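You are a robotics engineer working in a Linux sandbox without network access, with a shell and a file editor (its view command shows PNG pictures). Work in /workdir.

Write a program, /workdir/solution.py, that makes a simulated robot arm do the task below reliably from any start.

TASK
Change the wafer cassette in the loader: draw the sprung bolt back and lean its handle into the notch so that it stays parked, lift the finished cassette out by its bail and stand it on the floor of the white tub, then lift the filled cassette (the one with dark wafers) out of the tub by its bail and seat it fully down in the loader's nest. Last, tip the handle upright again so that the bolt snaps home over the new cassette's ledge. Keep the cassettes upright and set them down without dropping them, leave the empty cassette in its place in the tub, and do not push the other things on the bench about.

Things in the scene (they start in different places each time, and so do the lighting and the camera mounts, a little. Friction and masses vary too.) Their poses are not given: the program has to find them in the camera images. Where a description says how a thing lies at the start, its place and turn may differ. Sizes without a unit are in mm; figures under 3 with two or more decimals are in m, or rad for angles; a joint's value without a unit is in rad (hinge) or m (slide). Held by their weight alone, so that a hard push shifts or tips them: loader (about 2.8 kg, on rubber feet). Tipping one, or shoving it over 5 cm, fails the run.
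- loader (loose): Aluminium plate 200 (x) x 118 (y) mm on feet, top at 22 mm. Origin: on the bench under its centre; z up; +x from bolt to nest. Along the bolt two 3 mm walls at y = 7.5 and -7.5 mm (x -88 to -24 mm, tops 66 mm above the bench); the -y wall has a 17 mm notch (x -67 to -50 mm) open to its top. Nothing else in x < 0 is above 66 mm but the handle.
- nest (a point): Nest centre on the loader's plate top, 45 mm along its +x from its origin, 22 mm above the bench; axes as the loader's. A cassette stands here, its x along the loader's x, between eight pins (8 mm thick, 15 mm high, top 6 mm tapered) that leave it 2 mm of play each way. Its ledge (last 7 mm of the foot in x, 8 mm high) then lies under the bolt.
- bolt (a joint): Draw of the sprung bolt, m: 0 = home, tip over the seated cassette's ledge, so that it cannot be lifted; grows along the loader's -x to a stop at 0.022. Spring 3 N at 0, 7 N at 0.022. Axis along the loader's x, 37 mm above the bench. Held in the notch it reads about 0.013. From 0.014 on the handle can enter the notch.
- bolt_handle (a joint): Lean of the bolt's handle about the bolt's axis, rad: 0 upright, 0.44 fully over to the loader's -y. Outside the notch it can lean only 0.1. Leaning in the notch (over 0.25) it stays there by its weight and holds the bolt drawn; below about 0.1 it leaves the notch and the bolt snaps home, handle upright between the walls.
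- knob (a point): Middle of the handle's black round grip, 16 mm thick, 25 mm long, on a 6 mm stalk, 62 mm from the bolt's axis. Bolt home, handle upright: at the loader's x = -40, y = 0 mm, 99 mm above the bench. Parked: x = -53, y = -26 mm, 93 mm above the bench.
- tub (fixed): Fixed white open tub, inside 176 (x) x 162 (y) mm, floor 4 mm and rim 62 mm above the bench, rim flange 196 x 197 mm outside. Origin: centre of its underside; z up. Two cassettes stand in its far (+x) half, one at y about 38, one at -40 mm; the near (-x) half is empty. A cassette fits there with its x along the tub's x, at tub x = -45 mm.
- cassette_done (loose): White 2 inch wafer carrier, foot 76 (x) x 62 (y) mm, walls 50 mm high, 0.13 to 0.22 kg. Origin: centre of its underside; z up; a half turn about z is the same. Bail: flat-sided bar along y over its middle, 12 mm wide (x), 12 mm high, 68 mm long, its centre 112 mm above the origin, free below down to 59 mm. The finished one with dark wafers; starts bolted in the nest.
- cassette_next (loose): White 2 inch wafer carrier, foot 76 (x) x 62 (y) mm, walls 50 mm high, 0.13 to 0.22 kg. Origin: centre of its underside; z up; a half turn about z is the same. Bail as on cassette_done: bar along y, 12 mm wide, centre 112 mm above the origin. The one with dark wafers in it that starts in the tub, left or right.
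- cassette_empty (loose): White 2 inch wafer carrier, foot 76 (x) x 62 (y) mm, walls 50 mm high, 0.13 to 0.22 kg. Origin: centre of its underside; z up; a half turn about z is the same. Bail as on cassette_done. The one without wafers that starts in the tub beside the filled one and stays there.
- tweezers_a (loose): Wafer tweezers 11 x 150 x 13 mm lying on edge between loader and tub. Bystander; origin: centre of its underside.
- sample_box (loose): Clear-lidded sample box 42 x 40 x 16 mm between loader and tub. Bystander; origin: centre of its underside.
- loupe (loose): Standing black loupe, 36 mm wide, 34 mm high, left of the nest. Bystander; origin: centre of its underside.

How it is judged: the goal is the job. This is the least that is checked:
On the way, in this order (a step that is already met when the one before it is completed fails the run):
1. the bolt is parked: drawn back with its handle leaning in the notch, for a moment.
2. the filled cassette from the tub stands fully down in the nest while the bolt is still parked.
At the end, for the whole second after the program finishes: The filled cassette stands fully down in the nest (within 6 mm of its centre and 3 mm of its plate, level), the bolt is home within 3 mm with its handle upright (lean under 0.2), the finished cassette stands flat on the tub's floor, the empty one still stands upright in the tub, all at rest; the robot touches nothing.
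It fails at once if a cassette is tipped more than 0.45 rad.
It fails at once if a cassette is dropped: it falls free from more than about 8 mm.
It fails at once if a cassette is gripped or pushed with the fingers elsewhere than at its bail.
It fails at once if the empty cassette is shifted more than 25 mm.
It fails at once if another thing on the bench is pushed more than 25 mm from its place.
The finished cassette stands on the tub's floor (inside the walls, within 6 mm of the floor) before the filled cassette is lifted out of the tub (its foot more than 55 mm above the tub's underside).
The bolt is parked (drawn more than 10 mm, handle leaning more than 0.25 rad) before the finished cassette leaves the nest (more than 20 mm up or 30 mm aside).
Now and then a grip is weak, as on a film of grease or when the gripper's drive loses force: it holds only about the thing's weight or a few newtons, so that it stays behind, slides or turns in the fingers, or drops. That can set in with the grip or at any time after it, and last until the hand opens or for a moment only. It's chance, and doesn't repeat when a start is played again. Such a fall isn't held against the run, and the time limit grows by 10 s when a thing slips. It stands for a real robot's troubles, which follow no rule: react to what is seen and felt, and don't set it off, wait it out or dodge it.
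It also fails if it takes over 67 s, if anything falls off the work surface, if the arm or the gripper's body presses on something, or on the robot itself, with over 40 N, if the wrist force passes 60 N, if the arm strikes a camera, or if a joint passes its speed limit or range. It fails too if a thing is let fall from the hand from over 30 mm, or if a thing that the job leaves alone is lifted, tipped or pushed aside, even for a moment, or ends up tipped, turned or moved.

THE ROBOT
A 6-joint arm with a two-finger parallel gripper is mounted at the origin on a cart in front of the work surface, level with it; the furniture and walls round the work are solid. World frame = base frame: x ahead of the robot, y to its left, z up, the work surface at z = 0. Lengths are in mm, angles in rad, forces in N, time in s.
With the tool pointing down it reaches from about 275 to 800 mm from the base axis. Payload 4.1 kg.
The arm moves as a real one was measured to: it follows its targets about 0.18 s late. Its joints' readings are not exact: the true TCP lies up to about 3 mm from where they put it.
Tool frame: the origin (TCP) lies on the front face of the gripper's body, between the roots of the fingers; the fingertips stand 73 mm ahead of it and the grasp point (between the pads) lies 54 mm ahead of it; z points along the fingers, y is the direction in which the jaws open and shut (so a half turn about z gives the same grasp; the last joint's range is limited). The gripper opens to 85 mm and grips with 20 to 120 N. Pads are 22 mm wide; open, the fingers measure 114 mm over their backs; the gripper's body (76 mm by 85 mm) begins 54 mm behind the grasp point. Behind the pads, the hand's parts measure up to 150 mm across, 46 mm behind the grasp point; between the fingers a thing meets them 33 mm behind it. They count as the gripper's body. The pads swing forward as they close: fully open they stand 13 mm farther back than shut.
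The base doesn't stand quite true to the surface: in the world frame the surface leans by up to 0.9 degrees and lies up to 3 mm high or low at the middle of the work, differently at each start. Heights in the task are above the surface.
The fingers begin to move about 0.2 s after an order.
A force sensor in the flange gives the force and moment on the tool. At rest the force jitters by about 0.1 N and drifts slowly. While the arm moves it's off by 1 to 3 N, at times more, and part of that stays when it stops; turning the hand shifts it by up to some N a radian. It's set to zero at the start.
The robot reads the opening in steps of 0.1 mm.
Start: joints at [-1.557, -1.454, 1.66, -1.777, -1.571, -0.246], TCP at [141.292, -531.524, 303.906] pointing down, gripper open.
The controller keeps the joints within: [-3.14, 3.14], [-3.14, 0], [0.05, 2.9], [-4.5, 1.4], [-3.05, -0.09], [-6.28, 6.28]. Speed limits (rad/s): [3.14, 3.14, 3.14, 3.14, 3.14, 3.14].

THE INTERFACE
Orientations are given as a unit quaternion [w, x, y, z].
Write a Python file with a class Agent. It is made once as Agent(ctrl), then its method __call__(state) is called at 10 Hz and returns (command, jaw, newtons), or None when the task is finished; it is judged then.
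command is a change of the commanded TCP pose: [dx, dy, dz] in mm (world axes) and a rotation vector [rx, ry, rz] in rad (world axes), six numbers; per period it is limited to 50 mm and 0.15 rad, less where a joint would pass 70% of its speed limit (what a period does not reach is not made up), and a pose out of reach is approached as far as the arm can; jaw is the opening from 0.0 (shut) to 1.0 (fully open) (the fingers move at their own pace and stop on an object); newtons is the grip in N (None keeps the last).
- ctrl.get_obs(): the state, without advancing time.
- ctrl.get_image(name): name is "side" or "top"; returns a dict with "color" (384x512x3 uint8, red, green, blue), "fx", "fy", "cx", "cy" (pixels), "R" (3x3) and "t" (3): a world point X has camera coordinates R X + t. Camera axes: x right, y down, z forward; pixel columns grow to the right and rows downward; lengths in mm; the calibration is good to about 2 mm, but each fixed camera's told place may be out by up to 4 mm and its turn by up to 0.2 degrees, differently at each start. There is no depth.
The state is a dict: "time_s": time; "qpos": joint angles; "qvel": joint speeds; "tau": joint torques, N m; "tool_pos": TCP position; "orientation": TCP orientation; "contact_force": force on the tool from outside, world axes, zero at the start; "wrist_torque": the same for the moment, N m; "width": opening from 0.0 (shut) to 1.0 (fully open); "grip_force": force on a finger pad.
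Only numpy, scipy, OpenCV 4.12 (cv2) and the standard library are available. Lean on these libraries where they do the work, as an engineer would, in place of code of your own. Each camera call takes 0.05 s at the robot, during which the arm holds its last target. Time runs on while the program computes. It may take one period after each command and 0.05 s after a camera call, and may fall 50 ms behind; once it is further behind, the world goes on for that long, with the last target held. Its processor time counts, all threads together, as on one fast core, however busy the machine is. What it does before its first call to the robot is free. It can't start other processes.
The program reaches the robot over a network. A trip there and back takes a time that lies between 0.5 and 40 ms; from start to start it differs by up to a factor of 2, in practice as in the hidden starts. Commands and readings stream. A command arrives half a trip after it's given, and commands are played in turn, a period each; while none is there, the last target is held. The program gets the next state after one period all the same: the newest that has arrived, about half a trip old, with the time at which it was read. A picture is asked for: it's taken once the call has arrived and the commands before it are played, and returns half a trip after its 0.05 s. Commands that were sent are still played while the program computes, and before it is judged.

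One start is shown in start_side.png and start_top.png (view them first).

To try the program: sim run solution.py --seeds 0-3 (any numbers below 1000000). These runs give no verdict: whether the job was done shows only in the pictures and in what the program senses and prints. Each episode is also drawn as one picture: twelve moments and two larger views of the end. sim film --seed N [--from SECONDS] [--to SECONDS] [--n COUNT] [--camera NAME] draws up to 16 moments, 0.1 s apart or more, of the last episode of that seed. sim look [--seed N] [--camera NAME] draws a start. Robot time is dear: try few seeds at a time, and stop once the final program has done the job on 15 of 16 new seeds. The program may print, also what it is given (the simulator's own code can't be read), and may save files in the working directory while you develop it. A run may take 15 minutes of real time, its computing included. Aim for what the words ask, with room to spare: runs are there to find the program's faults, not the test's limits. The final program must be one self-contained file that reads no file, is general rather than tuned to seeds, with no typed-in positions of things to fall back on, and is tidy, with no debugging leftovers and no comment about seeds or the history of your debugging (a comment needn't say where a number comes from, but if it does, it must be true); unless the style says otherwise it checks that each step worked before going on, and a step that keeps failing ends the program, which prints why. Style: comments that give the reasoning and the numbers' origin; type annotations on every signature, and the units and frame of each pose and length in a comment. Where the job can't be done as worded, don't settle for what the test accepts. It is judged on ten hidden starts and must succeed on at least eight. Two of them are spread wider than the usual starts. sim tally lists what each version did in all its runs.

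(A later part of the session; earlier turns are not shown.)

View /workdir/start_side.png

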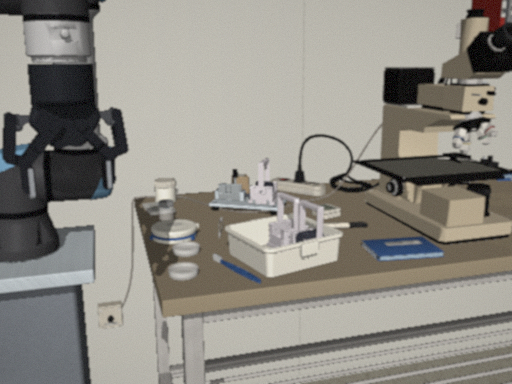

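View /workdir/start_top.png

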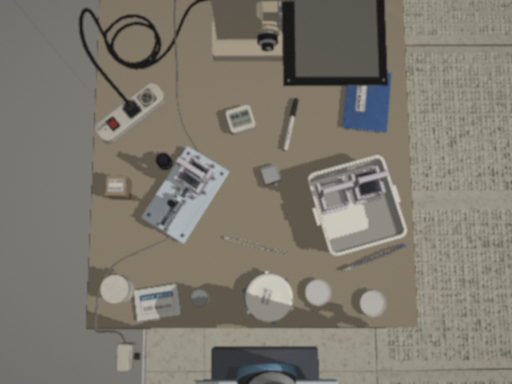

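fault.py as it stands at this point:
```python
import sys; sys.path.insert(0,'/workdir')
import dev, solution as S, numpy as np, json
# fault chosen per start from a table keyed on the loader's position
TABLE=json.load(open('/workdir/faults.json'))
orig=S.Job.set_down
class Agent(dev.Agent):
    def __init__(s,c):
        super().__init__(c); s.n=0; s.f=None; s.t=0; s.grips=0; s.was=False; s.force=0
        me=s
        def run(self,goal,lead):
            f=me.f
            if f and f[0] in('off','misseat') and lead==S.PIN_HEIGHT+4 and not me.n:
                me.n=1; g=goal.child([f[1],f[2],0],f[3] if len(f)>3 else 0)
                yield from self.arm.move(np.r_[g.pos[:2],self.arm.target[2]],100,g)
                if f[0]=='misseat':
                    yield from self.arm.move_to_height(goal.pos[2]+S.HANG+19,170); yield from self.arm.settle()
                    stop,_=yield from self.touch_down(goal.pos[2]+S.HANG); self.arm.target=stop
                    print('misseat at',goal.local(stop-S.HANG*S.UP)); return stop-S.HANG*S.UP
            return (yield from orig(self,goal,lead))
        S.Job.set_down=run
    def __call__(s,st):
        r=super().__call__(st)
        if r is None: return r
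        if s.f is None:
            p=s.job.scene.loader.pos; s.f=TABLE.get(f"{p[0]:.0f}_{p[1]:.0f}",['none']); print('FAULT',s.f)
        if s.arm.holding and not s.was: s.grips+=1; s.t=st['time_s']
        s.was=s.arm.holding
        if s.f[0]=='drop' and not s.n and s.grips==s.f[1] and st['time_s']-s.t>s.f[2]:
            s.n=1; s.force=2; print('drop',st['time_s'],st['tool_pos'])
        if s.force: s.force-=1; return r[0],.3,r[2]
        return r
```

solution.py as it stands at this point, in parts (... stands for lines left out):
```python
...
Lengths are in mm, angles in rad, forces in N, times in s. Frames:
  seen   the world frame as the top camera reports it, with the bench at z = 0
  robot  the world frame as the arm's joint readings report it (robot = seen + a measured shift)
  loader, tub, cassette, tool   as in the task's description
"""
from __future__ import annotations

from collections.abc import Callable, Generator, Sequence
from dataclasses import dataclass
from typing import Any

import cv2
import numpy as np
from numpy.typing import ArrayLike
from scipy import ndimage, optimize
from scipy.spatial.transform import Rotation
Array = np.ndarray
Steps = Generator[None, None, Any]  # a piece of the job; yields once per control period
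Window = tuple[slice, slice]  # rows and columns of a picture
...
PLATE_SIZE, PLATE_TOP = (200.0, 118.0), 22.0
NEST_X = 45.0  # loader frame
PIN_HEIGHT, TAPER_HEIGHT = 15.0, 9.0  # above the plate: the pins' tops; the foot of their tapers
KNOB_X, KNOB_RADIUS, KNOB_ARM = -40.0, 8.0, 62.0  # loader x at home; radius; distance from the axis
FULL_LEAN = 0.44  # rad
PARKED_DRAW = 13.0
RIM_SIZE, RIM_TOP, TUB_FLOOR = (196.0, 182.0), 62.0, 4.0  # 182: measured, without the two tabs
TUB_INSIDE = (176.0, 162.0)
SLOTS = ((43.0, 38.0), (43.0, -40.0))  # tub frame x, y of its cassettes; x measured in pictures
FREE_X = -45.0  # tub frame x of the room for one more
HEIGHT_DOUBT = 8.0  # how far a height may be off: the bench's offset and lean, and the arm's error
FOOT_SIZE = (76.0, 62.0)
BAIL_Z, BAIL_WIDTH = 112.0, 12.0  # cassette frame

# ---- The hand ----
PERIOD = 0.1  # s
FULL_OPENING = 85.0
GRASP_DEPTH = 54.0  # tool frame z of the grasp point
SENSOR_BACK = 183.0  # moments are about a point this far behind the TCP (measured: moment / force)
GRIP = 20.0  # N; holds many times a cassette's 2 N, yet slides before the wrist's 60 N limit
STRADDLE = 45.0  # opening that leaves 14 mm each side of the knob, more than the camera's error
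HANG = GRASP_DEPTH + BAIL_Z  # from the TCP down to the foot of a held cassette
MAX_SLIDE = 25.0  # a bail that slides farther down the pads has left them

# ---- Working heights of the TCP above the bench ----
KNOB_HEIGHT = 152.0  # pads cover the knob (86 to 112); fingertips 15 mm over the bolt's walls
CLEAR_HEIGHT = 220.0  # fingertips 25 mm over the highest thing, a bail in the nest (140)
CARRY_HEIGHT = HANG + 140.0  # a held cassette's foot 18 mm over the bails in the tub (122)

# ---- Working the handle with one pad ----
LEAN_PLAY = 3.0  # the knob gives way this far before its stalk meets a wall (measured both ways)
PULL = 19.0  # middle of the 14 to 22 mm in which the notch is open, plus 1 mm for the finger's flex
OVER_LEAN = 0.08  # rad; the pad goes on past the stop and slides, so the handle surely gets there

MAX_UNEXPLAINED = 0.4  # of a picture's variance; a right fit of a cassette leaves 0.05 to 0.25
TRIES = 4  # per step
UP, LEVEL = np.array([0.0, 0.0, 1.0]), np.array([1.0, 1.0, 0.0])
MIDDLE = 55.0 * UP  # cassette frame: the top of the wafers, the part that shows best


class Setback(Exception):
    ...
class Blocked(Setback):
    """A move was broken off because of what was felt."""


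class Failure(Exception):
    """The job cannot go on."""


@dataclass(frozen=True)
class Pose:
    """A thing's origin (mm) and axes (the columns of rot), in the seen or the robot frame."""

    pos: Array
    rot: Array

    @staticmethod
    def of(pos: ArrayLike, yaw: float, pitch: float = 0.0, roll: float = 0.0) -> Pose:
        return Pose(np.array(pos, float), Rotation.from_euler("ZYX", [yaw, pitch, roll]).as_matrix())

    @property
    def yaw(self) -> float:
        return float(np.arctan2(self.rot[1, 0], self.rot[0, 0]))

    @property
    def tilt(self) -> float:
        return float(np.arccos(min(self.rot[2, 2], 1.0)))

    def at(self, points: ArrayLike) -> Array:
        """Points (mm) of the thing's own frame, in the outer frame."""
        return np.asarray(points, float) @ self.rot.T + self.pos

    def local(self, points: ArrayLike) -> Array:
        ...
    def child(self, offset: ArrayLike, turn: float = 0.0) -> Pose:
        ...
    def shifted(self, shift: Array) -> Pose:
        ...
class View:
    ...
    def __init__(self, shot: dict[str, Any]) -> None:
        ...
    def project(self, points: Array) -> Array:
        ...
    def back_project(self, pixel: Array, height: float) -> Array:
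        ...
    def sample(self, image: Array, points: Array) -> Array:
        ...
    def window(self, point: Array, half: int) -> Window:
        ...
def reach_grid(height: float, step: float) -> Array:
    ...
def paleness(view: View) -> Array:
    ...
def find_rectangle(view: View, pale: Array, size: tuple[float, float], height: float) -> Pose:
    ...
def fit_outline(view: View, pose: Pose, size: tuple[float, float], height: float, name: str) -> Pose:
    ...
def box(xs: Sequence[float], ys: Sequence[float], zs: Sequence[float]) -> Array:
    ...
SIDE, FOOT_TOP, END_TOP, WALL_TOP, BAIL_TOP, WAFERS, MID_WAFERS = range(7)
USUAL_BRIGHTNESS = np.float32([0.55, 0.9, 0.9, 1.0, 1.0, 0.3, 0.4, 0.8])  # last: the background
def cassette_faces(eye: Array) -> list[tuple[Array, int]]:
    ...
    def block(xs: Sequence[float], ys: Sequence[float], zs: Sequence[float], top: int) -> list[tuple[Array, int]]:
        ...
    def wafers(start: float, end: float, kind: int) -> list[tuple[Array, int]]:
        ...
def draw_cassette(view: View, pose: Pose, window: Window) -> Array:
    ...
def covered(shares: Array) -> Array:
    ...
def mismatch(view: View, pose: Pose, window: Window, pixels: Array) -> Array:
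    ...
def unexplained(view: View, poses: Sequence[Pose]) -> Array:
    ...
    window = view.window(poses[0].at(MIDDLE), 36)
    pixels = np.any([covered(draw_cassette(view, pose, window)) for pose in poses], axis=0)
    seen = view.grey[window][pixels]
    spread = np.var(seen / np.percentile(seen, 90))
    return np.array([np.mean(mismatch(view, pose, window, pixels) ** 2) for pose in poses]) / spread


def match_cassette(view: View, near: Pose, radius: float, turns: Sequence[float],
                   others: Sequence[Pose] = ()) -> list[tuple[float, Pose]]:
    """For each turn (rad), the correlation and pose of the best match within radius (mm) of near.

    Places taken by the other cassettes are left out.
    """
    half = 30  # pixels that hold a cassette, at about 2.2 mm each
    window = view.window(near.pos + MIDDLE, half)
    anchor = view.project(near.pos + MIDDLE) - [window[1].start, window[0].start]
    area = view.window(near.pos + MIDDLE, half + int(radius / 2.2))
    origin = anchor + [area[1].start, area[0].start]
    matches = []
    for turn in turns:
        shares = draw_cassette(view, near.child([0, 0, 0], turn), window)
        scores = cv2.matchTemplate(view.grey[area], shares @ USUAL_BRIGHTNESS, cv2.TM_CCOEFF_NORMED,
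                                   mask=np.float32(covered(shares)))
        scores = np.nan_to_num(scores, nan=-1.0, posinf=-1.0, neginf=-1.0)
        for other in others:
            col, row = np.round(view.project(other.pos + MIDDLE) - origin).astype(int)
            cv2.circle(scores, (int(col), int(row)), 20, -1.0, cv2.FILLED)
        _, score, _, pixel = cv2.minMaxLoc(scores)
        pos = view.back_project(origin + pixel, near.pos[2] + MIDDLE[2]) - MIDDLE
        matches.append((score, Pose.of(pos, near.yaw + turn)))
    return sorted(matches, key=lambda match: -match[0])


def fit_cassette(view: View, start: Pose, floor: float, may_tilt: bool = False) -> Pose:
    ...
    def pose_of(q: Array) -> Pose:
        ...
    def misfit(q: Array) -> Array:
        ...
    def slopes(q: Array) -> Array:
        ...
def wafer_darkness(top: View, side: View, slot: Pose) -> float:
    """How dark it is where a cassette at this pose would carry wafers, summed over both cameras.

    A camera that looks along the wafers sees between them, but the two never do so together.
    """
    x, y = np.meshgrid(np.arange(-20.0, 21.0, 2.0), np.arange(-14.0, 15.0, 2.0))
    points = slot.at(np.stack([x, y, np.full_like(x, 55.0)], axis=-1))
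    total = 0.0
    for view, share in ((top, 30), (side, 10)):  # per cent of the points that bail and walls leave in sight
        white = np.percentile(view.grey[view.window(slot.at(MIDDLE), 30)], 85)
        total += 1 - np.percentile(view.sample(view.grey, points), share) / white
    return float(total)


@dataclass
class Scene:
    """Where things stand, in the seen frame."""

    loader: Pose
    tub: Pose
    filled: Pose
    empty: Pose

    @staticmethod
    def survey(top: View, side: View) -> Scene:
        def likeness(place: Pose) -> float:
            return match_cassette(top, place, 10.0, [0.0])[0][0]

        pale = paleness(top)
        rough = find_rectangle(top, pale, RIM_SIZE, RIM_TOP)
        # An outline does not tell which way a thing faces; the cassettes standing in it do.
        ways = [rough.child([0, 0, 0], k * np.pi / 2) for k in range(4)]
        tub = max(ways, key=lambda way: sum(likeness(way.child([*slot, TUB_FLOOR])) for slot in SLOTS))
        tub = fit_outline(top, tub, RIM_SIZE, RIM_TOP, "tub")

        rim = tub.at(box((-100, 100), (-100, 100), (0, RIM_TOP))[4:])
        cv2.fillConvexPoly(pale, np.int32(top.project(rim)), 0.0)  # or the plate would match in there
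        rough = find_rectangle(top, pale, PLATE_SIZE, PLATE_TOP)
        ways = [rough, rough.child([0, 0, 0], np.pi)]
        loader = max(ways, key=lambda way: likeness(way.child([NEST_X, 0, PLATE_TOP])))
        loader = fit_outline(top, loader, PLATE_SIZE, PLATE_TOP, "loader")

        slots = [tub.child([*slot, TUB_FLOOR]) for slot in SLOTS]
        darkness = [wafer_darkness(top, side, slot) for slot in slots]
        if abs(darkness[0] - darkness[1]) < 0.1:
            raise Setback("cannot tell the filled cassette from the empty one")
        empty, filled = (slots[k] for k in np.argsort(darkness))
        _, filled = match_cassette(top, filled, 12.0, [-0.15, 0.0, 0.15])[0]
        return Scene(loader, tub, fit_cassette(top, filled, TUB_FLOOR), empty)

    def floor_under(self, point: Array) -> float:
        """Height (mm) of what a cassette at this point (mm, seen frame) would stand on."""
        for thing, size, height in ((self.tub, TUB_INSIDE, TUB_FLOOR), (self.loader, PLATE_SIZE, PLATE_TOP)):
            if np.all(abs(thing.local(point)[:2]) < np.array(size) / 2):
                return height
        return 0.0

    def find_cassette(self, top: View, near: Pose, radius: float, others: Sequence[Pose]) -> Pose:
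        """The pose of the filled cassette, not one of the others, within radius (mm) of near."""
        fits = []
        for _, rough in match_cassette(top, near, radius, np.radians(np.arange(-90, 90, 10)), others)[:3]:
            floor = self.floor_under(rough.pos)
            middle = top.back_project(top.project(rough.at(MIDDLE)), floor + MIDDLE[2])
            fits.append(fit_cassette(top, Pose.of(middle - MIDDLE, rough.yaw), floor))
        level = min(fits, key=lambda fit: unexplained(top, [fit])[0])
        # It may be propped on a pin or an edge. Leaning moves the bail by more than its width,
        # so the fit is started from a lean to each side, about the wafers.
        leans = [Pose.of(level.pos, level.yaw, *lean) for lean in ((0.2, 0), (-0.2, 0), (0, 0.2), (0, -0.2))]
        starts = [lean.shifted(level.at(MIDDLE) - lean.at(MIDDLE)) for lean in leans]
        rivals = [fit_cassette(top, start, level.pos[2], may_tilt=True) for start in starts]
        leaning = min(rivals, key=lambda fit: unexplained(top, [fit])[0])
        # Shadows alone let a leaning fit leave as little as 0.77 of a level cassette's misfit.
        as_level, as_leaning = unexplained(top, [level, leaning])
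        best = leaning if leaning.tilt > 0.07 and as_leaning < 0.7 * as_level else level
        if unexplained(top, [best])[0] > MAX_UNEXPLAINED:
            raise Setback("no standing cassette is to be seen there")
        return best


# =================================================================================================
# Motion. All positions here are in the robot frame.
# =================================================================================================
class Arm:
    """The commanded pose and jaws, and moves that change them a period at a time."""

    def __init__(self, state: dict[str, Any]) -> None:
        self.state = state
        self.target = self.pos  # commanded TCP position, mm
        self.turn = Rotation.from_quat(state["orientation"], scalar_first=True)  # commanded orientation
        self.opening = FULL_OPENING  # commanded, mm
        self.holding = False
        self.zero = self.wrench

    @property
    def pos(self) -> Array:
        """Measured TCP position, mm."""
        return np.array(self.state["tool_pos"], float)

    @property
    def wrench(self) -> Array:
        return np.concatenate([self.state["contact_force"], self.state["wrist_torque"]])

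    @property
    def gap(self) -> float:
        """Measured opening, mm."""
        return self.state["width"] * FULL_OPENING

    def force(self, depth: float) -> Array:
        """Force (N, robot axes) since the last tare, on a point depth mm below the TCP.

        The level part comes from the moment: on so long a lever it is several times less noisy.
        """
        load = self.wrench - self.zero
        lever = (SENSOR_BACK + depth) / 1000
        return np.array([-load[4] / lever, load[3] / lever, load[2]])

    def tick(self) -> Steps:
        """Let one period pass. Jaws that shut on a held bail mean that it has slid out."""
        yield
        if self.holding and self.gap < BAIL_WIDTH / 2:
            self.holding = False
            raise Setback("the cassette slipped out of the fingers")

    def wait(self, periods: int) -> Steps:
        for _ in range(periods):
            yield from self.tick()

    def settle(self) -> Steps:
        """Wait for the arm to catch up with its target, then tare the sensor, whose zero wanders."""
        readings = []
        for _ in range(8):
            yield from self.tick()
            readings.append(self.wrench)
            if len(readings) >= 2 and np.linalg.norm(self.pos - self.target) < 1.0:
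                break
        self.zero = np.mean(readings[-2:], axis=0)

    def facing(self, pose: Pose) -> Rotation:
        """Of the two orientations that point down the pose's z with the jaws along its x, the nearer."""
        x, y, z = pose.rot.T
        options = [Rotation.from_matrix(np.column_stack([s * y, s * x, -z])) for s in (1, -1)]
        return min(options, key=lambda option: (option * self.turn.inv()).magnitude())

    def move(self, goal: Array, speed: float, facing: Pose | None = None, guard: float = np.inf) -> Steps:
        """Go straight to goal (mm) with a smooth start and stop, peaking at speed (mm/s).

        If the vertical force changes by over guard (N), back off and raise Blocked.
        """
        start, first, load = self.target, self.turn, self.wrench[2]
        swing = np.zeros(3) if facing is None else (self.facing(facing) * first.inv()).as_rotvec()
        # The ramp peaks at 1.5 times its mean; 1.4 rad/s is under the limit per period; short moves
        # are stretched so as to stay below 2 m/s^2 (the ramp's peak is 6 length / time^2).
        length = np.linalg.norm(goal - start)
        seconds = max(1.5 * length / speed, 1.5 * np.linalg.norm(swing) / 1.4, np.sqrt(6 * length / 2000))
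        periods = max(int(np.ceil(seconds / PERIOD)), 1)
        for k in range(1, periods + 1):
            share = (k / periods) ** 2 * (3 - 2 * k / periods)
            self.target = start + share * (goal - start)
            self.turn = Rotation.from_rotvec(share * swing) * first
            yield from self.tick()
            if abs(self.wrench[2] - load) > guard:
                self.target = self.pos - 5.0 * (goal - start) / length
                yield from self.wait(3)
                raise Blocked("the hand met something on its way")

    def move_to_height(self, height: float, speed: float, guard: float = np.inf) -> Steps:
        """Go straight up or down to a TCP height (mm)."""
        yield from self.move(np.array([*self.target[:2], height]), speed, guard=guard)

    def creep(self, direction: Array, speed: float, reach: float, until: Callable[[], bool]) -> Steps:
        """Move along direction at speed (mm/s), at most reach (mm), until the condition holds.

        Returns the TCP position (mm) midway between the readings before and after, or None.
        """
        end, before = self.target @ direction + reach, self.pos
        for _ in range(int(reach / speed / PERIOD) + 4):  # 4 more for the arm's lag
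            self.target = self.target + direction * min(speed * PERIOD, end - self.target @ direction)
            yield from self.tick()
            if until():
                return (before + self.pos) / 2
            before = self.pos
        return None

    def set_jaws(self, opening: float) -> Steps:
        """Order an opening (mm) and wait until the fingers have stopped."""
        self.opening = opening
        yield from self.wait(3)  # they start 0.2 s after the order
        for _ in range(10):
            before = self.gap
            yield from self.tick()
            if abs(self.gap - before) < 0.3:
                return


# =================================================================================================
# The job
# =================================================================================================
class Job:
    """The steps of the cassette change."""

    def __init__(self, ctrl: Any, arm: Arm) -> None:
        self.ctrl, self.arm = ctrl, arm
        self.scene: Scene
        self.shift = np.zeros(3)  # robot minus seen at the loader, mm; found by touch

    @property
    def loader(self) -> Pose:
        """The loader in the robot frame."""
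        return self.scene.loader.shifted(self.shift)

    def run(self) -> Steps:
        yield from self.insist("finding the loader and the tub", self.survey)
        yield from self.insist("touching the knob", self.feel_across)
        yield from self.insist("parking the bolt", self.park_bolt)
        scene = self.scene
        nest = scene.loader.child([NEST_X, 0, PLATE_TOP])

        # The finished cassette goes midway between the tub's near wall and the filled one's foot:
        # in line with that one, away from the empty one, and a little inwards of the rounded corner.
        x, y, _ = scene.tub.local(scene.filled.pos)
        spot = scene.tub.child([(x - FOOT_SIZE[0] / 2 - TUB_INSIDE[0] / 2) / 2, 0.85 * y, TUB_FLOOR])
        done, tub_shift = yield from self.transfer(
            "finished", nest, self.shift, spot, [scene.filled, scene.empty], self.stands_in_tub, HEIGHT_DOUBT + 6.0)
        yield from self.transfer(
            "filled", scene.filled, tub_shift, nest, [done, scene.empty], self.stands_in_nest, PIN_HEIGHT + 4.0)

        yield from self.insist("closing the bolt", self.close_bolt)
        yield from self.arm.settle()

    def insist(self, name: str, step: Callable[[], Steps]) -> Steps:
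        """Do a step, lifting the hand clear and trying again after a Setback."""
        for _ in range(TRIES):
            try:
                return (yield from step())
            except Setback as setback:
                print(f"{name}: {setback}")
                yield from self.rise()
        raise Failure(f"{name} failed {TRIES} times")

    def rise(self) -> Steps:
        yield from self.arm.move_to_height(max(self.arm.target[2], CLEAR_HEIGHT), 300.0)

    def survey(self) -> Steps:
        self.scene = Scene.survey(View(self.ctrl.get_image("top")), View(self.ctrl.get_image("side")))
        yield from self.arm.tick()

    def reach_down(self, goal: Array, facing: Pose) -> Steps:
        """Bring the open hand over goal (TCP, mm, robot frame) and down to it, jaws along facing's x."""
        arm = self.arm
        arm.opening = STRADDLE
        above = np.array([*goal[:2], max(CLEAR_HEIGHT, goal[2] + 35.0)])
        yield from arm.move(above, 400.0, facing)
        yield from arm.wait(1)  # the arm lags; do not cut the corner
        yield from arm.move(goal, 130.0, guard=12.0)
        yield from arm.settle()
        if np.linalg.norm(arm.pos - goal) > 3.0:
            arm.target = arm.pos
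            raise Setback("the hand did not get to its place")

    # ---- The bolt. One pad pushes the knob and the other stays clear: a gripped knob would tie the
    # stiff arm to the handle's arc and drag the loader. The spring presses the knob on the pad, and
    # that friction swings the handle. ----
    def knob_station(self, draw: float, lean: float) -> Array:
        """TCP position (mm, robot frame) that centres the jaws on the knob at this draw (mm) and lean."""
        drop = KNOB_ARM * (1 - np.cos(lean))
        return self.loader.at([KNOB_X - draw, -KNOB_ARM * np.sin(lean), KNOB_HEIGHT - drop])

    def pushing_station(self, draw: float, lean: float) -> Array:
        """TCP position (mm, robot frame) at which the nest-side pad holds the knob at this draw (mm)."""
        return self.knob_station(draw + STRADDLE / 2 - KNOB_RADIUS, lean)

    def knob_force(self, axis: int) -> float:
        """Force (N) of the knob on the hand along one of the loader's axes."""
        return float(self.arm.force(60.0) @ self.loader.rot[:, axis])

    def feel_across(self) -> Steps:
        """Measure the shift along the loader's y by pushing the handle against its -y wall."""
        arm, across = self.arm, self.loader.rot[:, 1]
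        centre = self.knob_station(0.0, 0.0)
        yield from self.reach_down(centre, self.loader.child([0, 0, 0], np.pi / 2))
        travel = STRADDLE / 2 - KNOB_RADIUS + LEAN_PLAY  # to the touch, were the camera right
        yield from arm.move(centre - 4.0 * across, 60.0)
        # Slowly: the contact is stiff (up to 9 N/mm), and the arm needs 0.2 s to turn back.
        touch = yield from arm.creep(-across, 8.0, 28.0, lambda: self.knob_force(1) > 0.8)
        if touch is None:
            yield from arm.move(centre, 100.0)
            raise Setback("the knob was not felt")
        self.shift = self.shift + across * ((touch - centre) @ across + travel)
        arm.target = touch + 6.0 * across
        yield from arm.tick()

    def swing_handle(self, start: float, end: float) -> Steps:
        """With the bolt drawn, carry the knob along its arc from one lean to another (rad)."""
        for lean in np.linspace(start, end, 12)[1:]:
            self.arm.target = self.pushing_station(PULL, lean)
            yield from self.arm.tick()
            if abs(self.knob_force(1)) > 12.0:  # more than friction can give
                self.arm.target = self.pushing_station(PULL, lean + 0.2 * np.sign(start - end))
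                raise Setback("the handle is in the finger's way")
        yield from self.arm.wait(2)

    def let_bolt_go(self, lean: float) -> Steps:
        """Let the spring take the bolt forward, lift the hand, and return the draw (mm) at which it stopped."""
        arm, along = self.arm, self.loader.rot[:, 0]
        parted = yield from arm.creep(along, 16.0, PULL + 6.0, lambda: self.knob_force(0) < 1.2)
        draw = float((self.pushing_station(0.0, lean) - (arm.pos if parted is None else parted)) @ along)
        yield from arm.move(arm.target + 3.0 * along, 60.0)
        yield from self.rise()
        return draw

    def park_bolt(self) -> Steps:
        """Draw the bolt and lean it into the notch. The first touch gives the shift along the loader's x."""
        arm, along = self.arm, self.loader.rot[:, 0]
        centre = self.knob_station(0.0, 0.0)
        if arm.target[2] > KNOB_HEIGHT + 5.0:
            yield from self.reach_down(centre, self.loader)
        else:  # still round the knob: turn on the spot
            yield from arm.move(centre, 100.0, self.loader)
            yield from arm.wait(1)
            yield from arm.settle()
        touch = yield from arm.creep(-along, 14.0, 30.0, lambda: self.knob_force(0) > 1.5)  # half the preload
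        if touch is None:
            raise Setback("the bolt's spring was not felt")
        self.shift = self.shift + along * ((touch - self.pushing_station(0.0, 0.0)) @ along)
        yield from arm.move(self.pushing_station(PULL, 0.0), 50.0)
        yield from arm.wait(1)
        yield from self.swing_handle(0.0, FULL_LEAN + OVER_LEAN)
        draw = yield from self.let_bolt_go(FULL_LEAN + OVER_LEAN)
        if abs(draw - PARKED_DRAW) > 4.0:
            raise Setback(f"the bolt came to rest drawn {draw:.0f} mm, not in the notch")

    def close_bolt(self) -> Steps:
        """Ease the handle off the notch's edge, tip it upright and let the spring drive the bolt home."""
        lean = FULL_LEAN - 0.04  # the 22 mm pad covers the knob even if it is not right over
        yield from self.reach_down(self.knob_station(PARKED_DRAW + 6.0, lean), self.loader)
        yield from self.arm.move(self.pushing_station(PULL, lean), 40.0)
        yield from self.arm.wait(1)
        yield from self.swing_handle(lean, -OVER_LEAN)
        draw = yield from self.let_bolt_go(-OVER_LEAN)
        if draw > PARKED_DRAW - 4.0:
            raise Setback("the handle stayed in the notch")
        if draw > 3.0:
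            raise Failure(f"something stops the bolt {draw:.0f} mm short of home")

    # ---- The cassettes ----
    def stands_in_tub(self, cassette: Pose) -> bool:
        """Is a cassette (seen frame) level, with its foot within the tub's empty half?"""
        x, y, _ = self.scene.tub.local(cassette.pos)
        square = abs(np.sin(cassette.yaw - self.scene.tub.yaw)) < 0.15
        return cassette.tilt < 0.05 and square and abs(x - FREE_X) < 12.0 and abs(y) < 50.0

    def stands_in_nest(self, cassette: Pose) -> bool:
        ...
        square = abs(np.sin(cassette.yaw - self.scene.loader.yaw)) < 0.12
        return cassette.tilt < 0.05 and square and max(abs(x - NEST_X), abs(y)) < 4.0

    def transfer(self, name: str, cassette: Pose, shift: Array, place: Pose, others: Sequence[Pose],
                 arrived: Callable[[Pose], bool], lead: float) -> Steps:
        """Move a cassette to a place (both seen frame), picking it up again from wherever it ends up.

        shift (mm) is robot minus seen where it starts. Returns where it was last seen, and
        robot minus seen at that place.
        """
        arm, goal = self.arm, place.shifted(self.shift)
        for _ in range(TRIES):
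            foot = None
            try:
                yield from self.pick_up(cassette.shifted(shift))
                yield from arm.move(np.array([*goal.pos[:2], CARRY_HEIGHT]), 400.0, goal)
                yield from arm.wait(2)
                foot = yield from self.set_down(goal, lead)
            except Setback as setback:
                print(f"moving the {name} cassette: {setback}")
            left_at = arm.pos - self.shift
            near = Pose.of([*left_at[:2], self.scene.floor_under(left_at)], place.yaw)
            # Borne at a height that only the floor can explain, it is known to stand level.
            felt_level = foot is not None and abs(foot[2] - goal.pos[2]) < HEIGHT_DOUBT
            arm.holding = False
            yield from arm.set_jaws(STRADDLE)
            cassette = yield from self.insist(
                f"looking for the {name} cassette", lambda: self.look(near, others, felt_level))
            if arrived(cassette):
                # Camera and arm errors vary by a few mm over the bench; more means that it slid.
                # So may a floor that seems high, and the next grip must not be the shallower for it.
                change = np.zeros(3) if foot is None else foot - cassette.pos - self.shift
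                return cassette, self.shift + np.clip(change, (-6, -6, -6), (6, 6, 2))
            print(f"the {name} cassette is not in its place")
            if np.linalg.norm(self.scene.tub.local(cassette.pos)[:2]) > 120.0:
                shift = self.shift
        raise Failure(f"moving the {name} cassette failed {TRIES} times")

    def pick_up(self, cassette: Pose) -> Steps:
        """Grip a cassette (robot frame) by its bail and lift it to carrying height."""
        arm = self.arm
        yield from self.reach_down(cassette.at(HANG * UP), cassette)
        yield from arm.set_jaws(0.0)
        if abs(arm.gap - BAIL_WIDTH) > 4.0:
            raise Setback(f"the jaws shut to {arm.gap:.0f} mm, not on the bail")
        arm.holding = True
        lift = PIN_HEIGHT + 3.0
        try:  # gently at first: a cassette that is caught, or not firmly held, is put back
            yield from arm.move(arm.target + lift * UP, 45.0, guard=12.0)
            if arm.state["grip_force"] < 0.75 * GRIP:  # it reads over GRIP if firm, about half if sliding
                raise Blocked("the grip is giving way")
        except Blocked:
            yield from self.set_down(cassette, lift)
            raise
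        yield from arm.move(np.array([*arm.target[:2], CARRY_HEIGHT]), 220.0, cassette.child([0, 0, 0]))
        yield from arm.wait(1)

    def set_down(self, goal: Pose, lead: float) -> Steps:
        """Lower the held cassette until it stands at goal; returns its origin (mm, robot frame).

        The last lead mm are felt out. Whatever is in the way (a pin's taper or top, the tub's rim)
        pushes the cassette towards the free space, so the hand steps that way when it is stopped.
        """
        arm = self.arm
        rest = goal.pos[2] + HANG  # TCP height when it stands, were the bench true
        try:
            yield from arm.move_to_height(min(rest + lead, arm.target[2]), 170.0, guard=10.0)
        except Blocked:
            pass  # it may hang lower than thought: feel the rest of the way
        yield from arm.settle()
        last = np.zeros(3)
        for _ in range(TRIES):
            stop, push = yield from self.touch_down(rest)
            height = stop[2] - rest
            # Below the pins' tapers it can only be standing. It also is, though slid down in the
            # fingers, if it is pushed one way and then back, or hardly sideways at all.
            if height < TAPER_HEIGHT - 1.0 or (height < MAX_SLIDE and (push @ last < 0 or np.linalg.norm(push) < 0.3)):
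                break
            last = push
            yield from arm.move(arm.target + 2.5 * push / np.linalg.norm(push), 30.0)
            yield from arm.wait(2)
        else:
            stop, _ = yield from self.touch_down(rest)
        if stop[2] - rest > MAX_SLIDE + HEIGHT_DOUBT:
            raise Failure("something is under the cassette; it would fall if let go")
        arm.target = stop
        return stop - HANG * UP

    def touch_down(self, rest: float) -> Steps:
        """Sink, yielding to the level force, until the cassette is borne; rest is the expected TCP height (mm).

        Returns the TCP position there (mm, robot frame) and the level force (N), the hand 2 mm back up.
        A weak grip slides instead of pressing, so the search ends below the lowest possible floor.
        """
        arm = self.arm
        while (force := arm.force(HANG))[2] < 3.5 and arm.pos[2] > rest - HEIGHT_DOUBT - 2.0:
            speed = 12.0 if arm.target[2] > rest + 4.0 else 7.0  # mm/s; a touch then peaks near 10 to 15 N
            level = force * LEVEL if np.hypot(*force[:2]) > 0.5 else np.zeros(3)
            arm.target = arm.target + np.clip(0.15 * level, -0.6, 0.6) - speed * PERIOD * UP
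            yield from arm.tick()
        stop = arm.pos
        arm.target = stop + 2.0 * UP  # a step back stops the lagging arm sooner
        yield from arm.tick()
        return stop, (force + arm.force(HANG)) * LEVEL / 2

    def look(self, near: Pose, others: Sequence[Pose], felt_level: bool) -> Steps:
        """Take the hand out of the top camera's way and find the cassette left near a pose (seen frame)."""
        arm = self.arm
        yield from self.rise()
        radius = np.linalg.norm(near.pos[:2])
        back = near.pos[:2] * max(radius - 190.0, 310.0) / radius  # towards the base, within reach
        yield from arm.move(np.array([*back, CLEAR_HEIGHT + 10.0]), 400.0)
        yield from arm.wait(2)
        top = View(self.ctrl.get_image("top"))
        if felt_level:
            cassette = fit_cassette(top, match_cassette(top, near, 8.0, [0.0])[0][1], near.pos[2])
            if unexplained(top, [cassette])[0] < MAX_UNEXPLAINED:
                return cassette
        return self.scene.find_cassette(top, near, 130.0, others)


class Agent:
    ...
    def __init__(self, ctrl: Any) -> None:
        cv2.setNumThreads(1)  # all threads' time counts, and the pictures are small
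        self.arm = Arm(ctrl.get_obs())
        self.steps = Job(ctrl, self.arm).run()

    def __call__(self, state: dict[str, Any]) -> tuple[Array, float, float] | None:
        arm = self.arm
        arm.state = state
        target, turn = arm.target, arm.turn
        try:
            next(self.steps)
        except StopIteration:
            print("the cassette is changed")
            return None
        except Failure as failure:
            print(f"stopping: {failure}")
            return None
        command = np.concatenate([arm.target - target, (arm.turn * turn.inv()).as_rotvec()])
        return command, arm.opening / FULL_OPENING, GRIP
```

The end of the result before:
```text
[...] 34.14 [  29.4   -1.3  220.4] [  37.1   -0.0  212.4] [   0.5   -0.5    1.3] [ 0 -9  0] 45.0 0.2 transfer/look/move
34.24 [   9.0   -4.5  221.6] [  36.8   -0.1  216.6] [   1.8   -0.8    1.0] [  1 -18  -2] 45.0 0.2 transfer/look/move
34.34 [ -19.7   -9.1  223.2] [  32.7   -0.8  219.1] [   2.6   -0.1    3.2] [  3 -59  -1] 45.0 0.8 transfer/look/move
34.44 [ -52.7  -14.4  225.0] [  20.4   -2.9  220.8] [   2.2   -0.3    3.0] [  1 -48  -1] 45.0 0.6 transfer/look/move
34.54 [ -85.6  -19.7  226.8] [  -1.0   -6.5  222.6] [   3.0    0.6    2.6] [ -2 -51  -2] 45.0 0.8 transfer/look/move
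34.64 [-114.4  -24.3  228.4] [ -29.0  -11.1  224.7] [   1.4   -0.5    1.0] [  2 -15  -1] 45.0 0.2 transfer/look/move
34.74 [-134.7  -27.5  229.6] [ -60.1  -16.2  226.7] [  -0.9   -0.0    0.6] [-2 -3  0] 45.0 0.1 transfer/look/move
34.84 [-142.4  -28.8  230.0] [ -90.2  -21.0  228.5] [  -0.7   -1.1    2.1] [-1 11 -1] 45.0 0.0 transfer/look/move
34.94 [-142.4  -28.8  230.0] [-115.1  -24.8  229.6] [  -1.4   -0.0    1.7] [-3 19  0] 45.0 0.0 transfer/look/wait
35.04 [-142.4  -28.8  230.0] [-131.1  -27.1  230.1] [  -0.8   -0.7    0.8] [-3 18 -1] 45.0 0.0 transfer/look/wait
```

```bash
cd /workdir; cp logs/r565_127.pkl logs_ok/x_lying.pkl; python3 - <<'E'
s=open('solution.py').read()
def rep(x,y,n=1):
    global s
    assert s.count(x)==n,(x,s.count(x))
    s=s.replace(x,y)
def between(a,b,new):
    global s
    i=s.index(a);j=s.index(b,i);s=s[:i]+new+s[j:]
rep("CLEAR_HEIGHT = 220.0  # fingertips 25 mm over the highest thing, a bail in the nest (140)","CLEAR_HEIGHT = 248.0  # fingertips (73 lower) 35 mm over a bail in the nest (140), which may be propped up")
rep("from collections.abc import Callable, Generator, Sequence\n","from collections.abc import Callable, Generator, Iterator, Sequence\nfrom contextlib import contextmanager\n")
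between("MAX_UNEXPLAINED = 0.4","TRIES = 4","MIN_LIKENESS = 0.55  # correlation of drawing and picture; standing cassettes were seen at 0.7 to 0.95\n")
rep("MAX_SLIDE = 25.0","SLIDING_GRIP = 0.9 * GRIP  # N; a pad reads about 25 on a firmly held bail, 7 to 16 on a sliding one\nMAX_SLIDE = 25.0")
rep("PERIOD = 0.1  # s\n","PERIOD = 0.1  # s\nMAX_STEP = 45.0  # per period; the controller drops what goes beyond 50\n")
rep('''def match_cassette(''','''def likeness(view: View, pose: Pose) -> float:
    """Correlation of the picture with a filled cassette at that pose, in its usual shades."""
    window = view.window(pose.at(MIDDLE), 30)
    shares = draw_cassette(view, pose, window)
    pixels = covered(shares)
    return float(np.corrcoef(shares[pixels] @ USUAL_BRIGHTNESS, view.grey[window][pixels])[0, 1])


def match_cassette(''')
rep("def likeness(place: Pose)","def occupied(place: Pose)")
rep("likeness(way.child","occupied(way.child",2)
rep("level = min(fits, key=lambda fit: unexplained(top, [fit])[0])","level = max(fits, key=lambda fit: likeness(top, fit))")
rep("leaning = min(rivals, key=lambda fit: unexplained(top, [fit])[0])","leaning = rivals[np.argmin(unexplained(top, rivals))]")
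rep("if unexplained(top, [best])[0] > MAX_UNEXPLAINED:","if likeness(top, best) < MIN_LIKENESS:")
rep("if unexplained(top, [cassette])[0] < MAX_UNEXPLAINED:","if likeness(top, cassette) > MIN_LIKENESS:")
rep('''        self.holding = False
        self.zero = self.wrench
''','''        self.holding = False
        self.slid = False  # the held bail has been felt to slide
        self.zero = self.wrench
        self.bounds = (-np.inf, np.inf)  # allowed vertical force, N
''')
between("    def tick(self)","    def wait(",'''    @property
    def gripping_firmly(self) -> bool:
        return self.state["grip_force"] > SLIDING_GRIP

    def tick(self) -> Steps:
        """Let one period pass, and watch the grip and the vertical force."""
        yield
        if self.holding and self.gap < BAIL_WIDTH / 2:
            self.holding, self.opening = False, STRADDLE
            # A sinking hand must not follow the cassette down and land on its bail.
            self.target = np.array([*self.target[:2], max(self.target[2], self.pos[2] + MAX_SLIDE)])
            raise Setback("the cassette slipped out of the fingers")
        self.slid = self.holding and (self.slid or not self.gripping_firmly)
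        low, high = self.bounds
        if not low < self.wrench[2] < high:
            self.target = self.pos + (6.0 if self.wrench[2] >= high else -2.0) * UP
            raise Blocked("the hand met something on its way")

    @contextmanager
    def guarded(self, limit: float) -> Iterator[None]:
        """Meanwhile, give way and raise Blocked if the vertical force changes by over limit (N)."""
        self.bounds = (self.wrench[2] - limit, self.wrench[2] + limit)
        try:
            yield
        finally:
            self.bounds = (-np.inf, np.inf)

''')
between("    def move(self","        swing = np.zeros",'''    def move(self, goal: Array, speed: float, facing: Pose | None = None) -> Steps:
        """Go straight to goal (mm) with a smooth start and stop, peaking at speed (mm/s)."""
        start, first = self.target, self.turn
''')
between("            if abs(self.wrench[2] - load) > guard:","    def creep(",'''
    def move_to_height(self, height: float, speed: float) -> Steps:
        """Go straight up or down to a TCP height (mm)."""
        yield from self.move(np.array([*self.target[:2], height]), speed)

''')
rep('''        yield from arm.move(goal, 130.0, guard=12.0)
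        yield from arm.settle()
''','''        with arm.guarded(12.0):
            yield from arm.move(goal, 160.0)
            yield from arm.settle()
''')
rep('''class Job:
    """The steps''','''@dataclass(frozen=True)
class Berth:
    """A place for a cassette."""

    pose: Pose  # of the cassette standing there, seen frame
    slack: float  # how far from there it may be seen, mm
    lead: float  # height above there from which the way down is felt out, mm
    open_below: float  # below this height above there, only the floor can bear a cassette, mm

    def holds(self, cassette: Pose) -> bool:
        """Does a cassette (seen frame) stand level and square in this place?"""
        square = abs(np.sin(cassette.yaw - self.pose.yaw)) < 0.15
        return cassette.tilt < 0.05 and square and abs(self.pose.local(cassette.pos)[:2]).max() < self.slack


class Job:
    """The steps''')
between("        scene = self.scene\n        nest =",'''        yield from self.insist("closing''','''        scene = self.scene
        # Slack: 2 mm of play and the camera's error. Lead: over the pins and the bolt's tip.
        nest = Berth(scene.loader.child([NEST_X, 0, PLATE_TOP]), 4.5, PIN_HEIGHT + 5.0, TAPER_HEIGHT - 1.0)
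        # The finished cassette goes midway between the tub's near wall and the filled one's foot:
        # in line with that one, away from the empty one, and a little inwards of the rounded corner.
        x, y, _ = scene.tub.local(scene.filled.pos)
        spot = scene.tub.child([(x - FOOT_SIZE[0] / 2 - TUB_INSIDE[0] / 2) / 2, 0.85 * y, TUB_FLOOR])
        tub = Berth(spot, 10.0, HEIGHT_DOUBT + 6.0, MAX_SLIDE + HEIGHT_DOUBT)

        done, tub_shift = yield from self.transfer("finished", nest.pose, self.shift, tub, [scene.filled, scene.empty])
        yield from self.transfer("filled", scene.filled, tub_shift, nest, [done, scene.empty])
''')
between("    def stands_in_tub(","        shift (mm) is robot",'''    def transfer(self, name: str, cassette: Pose, shift: Array, berth: Berth, others: Sequence[Pose]) -> Steps:
        """Move a cassette (seen frame) to a berth, picking it up again from wherever it ends up.

''')
rep("FREE_X = -45.0  # tub frame x of the room for one more\n","")
rep("place.shifted(self.shift)","berth.pose.shifted(self.shift)")
rep("self.set_down(goal, lead)","self.set_down(goal, berth.lead, berth.open_below)")
rep("self.scene.floor_under(left_at)], place.yaw)","self.scene.floor_under(left_at)], goal.yaw)")
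rep("if arrived(cassette):","if berth.holds(cassette):")
between("            yield from arm.move(arm.target + lift * UP, 45.0, guard","            raise\n",'''            with arm.guarded(12.0):
                yield from arm.move(arm.target + lift * UP, 45.0)
            if not arm.gripping_firmly:
                raise Blocked("the grip is giving way")
        except Blocked:
            yield from self.set_down(cassette, lift, np.inf)
''')
between("    def set_down(","    def touch_down(",'''    def set_down(self, goal: Pose, lead: float, open_below: float) -> Steps:
        """Lower the held cassette until it stands at goal; returns its origin (both robot frame, mm).

        lead and open_below are as in Berth. Whatever is in the way (a pin's taper or top, the tub's
        rim) pushes the cassette towards the free space, so the hand steps that way when stopped.
        """
        arm = self.arm
        rest = goal.pos[2] + HANG  # TCP height when it stands, were the bench true
        try:
            with arm.guarded(10.0):
                yield from arm.move_to_height(min(rest + lead + MAX_SLIDE * arm.slid, arm.target[2]), 170.0)
                yield from arm.settle()
        except Blocked:  # it hangs lower than thought; the hand has backed off
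            yield from arm.wait(2)
            yield from arm.settle()
        stop, push = yield from self.touch_down(rest)
        for _ in range(TRIES):
            if stop[2] - rest < open_below:
                break
            yield from arm.move(arm.target + 2.5 * push / np.linalg.norm(push), 30.0)
            yield from arm.wait(2)
            last_stop, last_push = stop, push
            stop, push = yield from self.touch_down(rest)
            # Pushed back at the same height, it is between the pins and has slid down in the fingers.
            if push @ last_push < 0 and abs(stop[2] - last_stop[2]) < 1.0:
                break
        if stop[2] - rest > MAX_SLIDE + HEIGHT_DOUBT:
            raise Failure("something is under the cassette; it would fall if let go")
        arm.target = stop
        return stop - HANG * UP

''')
rep("np.array([*back, CLEAR_HEIGHT + 10.0])","np.array([*back, CLEAR_HEIGHT])")
rep('''        self.steps = Job(ctrl, self.arm).run()
''','''        self.sent = self.arm.target  # TCP position commanded so far, mm, robot frame
        self.steps = Job(ctrl, self.arm).run()
''')
rep("        target, turn = arm.target, arm.turn\n","        turn = arm.turn\n")
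rep('''        command = np.concatenate([arm.target - target, (arm''','''        step = arm.target - self.sent
        step = step * MAX_STEP / max(np.linalg.norm(step), MAX_STEP)  # any rest follows next period
        self.sent = self.sent + step
        command = np.concatenate([step, (arm''')
open('solution.py','w').write(s)

f=open('fault.py').read()
f=f.replace("def run(self,goal,lead):","def run(self,goal,lead,ob):").replace("lead==S.PIN_HEIGHT+4","ob<10").replace("orig(self,goal,lead)","orig(self,goal,lead,ob)").replace("S.HANG+19","S.HANG+22")
open('fault.py','w').write(f)
E
cat > faults.json <<'E'
{"565_127":["misseat",-8,0],"527_142":["misseat",0,-11],"503_214":["misseat",9,9],"538_205":["drop",1,2.2],"545_150":["drop",2,2.3],"552_193":["drop",2,3.1]}
E
sim run fault.py --seeds 2-7 | grep -v -e let_bolt -e park_bolt
```

```text
seed 2: ran (61.88 s, 2.42 s of it while the program computed)
  peaks (forces smoothed over 0.04 s; joint_speed as a share of its limit): {'wrist_N': 9.73, 'joint_speed': 0.42}
  printed:
    FAULT ['misseat', -8, 0]
     24.9 set_down [ 0.  -0.1 -1.3]
     27.0 look (array([-43. , -37.9,   4. ]), -0.6, 0.0)
     27.0 transfer ('shift diff', array([ 2.7,  3.2, -1.3]))
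    misseat at [-7.9 -0.  21.6]
     37.0 look (array([42.3, 79.3,  0. ]), -3.4, 0.0)
    the filled cassette is not in its place
    moving the filled cassette: the jaws shut to 0 mm, not on the bail
     43.1 look (array([38.8, -2.1, 30.8]), 0.3, 0.21)
    the filled cassette is not in its place
     52.0 set_down [ 1.4 -0.   0.3]
     54.1 look (array([43.2, -0.4, 22. ]), -1.3, 0.0)
     54.1 transfer ('shift diff', array([3.2, 0.5, 0.3]))
    the cassette is changed
    log 565_127 dips [(17.6, 13, 232), (47.0, 19, 194), (47.1, 20, 196), (47.2, 20, 199), (47.3, 20, 203), (47.4, 20, 207), (47.5, 20, 209), (47.6, 20, 213), (47.7, 20, 222), (47.8, 20, 236), (47.9, 20, 253), (48.0, 20, 272), (48.1, 20, 288), (48.2, 20, 299), (48.3, 20, 303), (48.4, 20, 305), (48.5, 20, 305), (48.6, 20, 306), (48.7, 20, 306), (48.8, 20, 306), (48.9, 20, 304), (49.0, 20, 298), (49.1, 20, 289), (49.2, 20, 276), (49.3, 20, 261), (49.4, 20, 245), (49.5, 20, 231), (49.6, 20, 220), (49.7, 20, 213), (49.8, 20, 209), (49.9, 20, 208), (50.0, 20, 208), (50.1, 20, 207), (50.2, 20, 206), (50.3, 20, 205), (50.4, 20, 204), (50.5, 20, 203), (50.6, 20, 202), (50.7, 20, 200), (50.8, 20, 199), (50.9, 19, 198), (51.0, 19, 197), (51.1, 19, 196), (51.2, 19, 194), (51.3, 20, 193), (51.4, 20, 192), (51.5, 20, 191), (51.6, 20, 190), (51.7, 20, 190), (51.8, 20, 189), (51.9, 21, 188)]
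seed 3: ran (53.18 s, 1.07 s of it while the program computed)
  peaks (forces smoothed over 0.04 s; joint_speed as a share of its limit): {'wrist_N': 9.22, 'joint_speed': 0.42}
  printed:
    FAULT ['misseat', 0, -11]
     21.9 set_down [-0.   0.  -1.9]
     24.1 look (array([-41.7,  31.5,   4. ]), 0.4, 0.0)
     24.1 transfer ('shift diff', array([ 0.6,  1.7, -1.9]))
    misseat at [  0.1 -11.   13.5]
     34.5 look (array([45.5, -7.8, 29.8]), -1.0, 0.23)
    the filled cassette is not in its place
     43.3 set_down [ 0.  -0.  -0.4]
     45.4 look (array([43.3, -0.6, 22. ]), -0.7, 0.0)
     45.4 transfer ('shift diff', array([ 1.7,  0.7, -0.4]))
    the cassette is changed
    log 527_142 dips []
seed 4: ran (43.13 s, 1.22 s of it while the program computed)
  peaks (forces smoothed over 0.04 s; joint_speed as a share of its limit): {'wrist_N': 15.49, 'joint_speed': 0.43}
  printed:
    FAULT ['misseat', 9, 9]
     21.8 set_down [ 0.1 -0.1  1.7]
     23.9 look (array([-42.1, -35.7,   4. ]), -0.8, 0.0)
     23.9 transfer ('shift diff', array([2.4, 1.5, 1.7]))
    misseat at [ 9.1  9.1 15. ]
     34.4 look (array([47.4,  2.1, 22. ]), 0.4, 0.0)
     34.4 transfer ('shift diff', array([6. , 1.8, 2. ]))
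    the cassette is changed
    log 503_214 dips []
seed 5: ran (42.21 s, 4.78 s of it while the program computed)
  peaks (forces smoothed over 0.04 s; joint_speed as a share of its limit): {'wrist_N': 8.85, 'joint_speed': 0.52}
  printed:
    FAULT ['drop', 1, 2.2]
    drop 18.4917 [531.4  39.8 306.1]
    moving the finished cassette: the cassette slipped out of the fingers
     20.9 look (array([-35.9,  -1.2,   4. ]), -66.3, 0.0)
    the finished cassette is not in its place
    moving the finished cassette: the jaws shut to 0 mm, not on the bail
     27.5 look (array([-36.7,  -1.3,   4. ]), -68.2, 0.0)
    the finished cassette is not in its place
    moving the finished cassette: the jaws shut to 0 mm, not on the bail
     33.5 look (array([-36.5,  -1.3,   4. ]), -67.0, 0.0)
    the finished cassette is not in its place
    moving the finished cassette: the jaws shut to 0 mm, not on the bail
     39.7 look (array([-36.9,  -1.2,   4. ]), -68.2, 0.0)
    the finished cassette is not in its place
    stopping: moving the finished cassette failed 4 times
    log 538_205 dips [(18.8, 0, 306), (18.9, 0, 306), (19.0, 0, 306)]
seed 6: ran (54.33 s, 4.82 s of it while the program computed)
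  peaks (forces smoothed over 0.04 s; joint_speed as a share of its limit): {'wrist_N': 8.73, 'joint_speed': 0.42}
  printed:
    FAULT ['drop', 2, 2.3]
     22.4 set_down [ 0.2 -0.2 -0.1]
     24.5 look (array([-41.5, -38.3,   4. ]), 0.0, 0.0)
     24.5 transfer ('shift diff', array([-0.1,  3.4, -0.1]))
    drop 29.7333 [ 591.9 -135.6  305.9]
    moving the filled cassette: the cassette slipped out of the fingers
     32.1 look (array([40.9, 67.7, 10.9]), -2.5, 0.24)
    the filled cassette is not in its place
    moving the filled cassette: the jaws shut to 0 mm, not on the bail
     38.5 look (array([37.9, 89.7,  0. ]), -88.9, 0.0)
    the filled cassette is not in its place
    moving the filled cassette: the jaws shut to 0 mm, not on the bail
     45.6 look (array([24.8, 85. ,  9.9]), 93.2, 0.27)
    the filled cassette is not in its place
    moving the filled cassette: the jaws shut to 0 mm, not on the bail
     51.8 look (array([-68.3,  88.8,  15.2]), -72.8, 0.31)
    the filled cassette is not in its place
    stopping: moving the filled cassette failed 4 times
    log 545_150 dips [(30.0, 0, 306), (30.1, 0, 306), (30.2, 0, 306)]
seed 7: ran (42.93 s, 1.02 s of it while the program computed)
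  peaks (forces smoothed over 0.04 s; joint_speed as a share of its limit): {'wrist_N': 9.27, 'joint_speed': 0.44}
  printed:
    FAULT ['drop', 2, 3.1]
     23.7 set_down [ 0.  -0.1 -5.3]
     25.9 look (array([-46. ,  30.5,   4. ]), -0.6, 0.0)
     25.9 transfer ('shift diff', array([ 3.6,  2.7, -5.3]))
    drop 31.9083 [587.9 170.3 305.6]
    moving the filled cassette: the cassette slipped out of the fingers
     34.3 look (array([43.3, -0.3, 22. ]), -0.7, 0.0)
     34.3 transfer ('shift diff', array([0., 0., 0.]))
    the cassette is changed
    log 552_193 dips [(32.2, 0, 288), (32.3, 0, 275), (32.4, 0, 260)]
seed 2 drawn, picture: /workdir/pics/film_36_2.png
seed 3 drawn, picture: /workdir/pics/film_36_3.png
seed 4 drawn, picture: /workdir/pics/film_36_4.png
seed 5 drawn, picture: /workdir/pics/film_36_5.png
seed 6 drawn, picture: /workdir/pics/film_36_6.png
seed 7 drawn, picture: /workdir/pics/film_36_7.png
6 run
```

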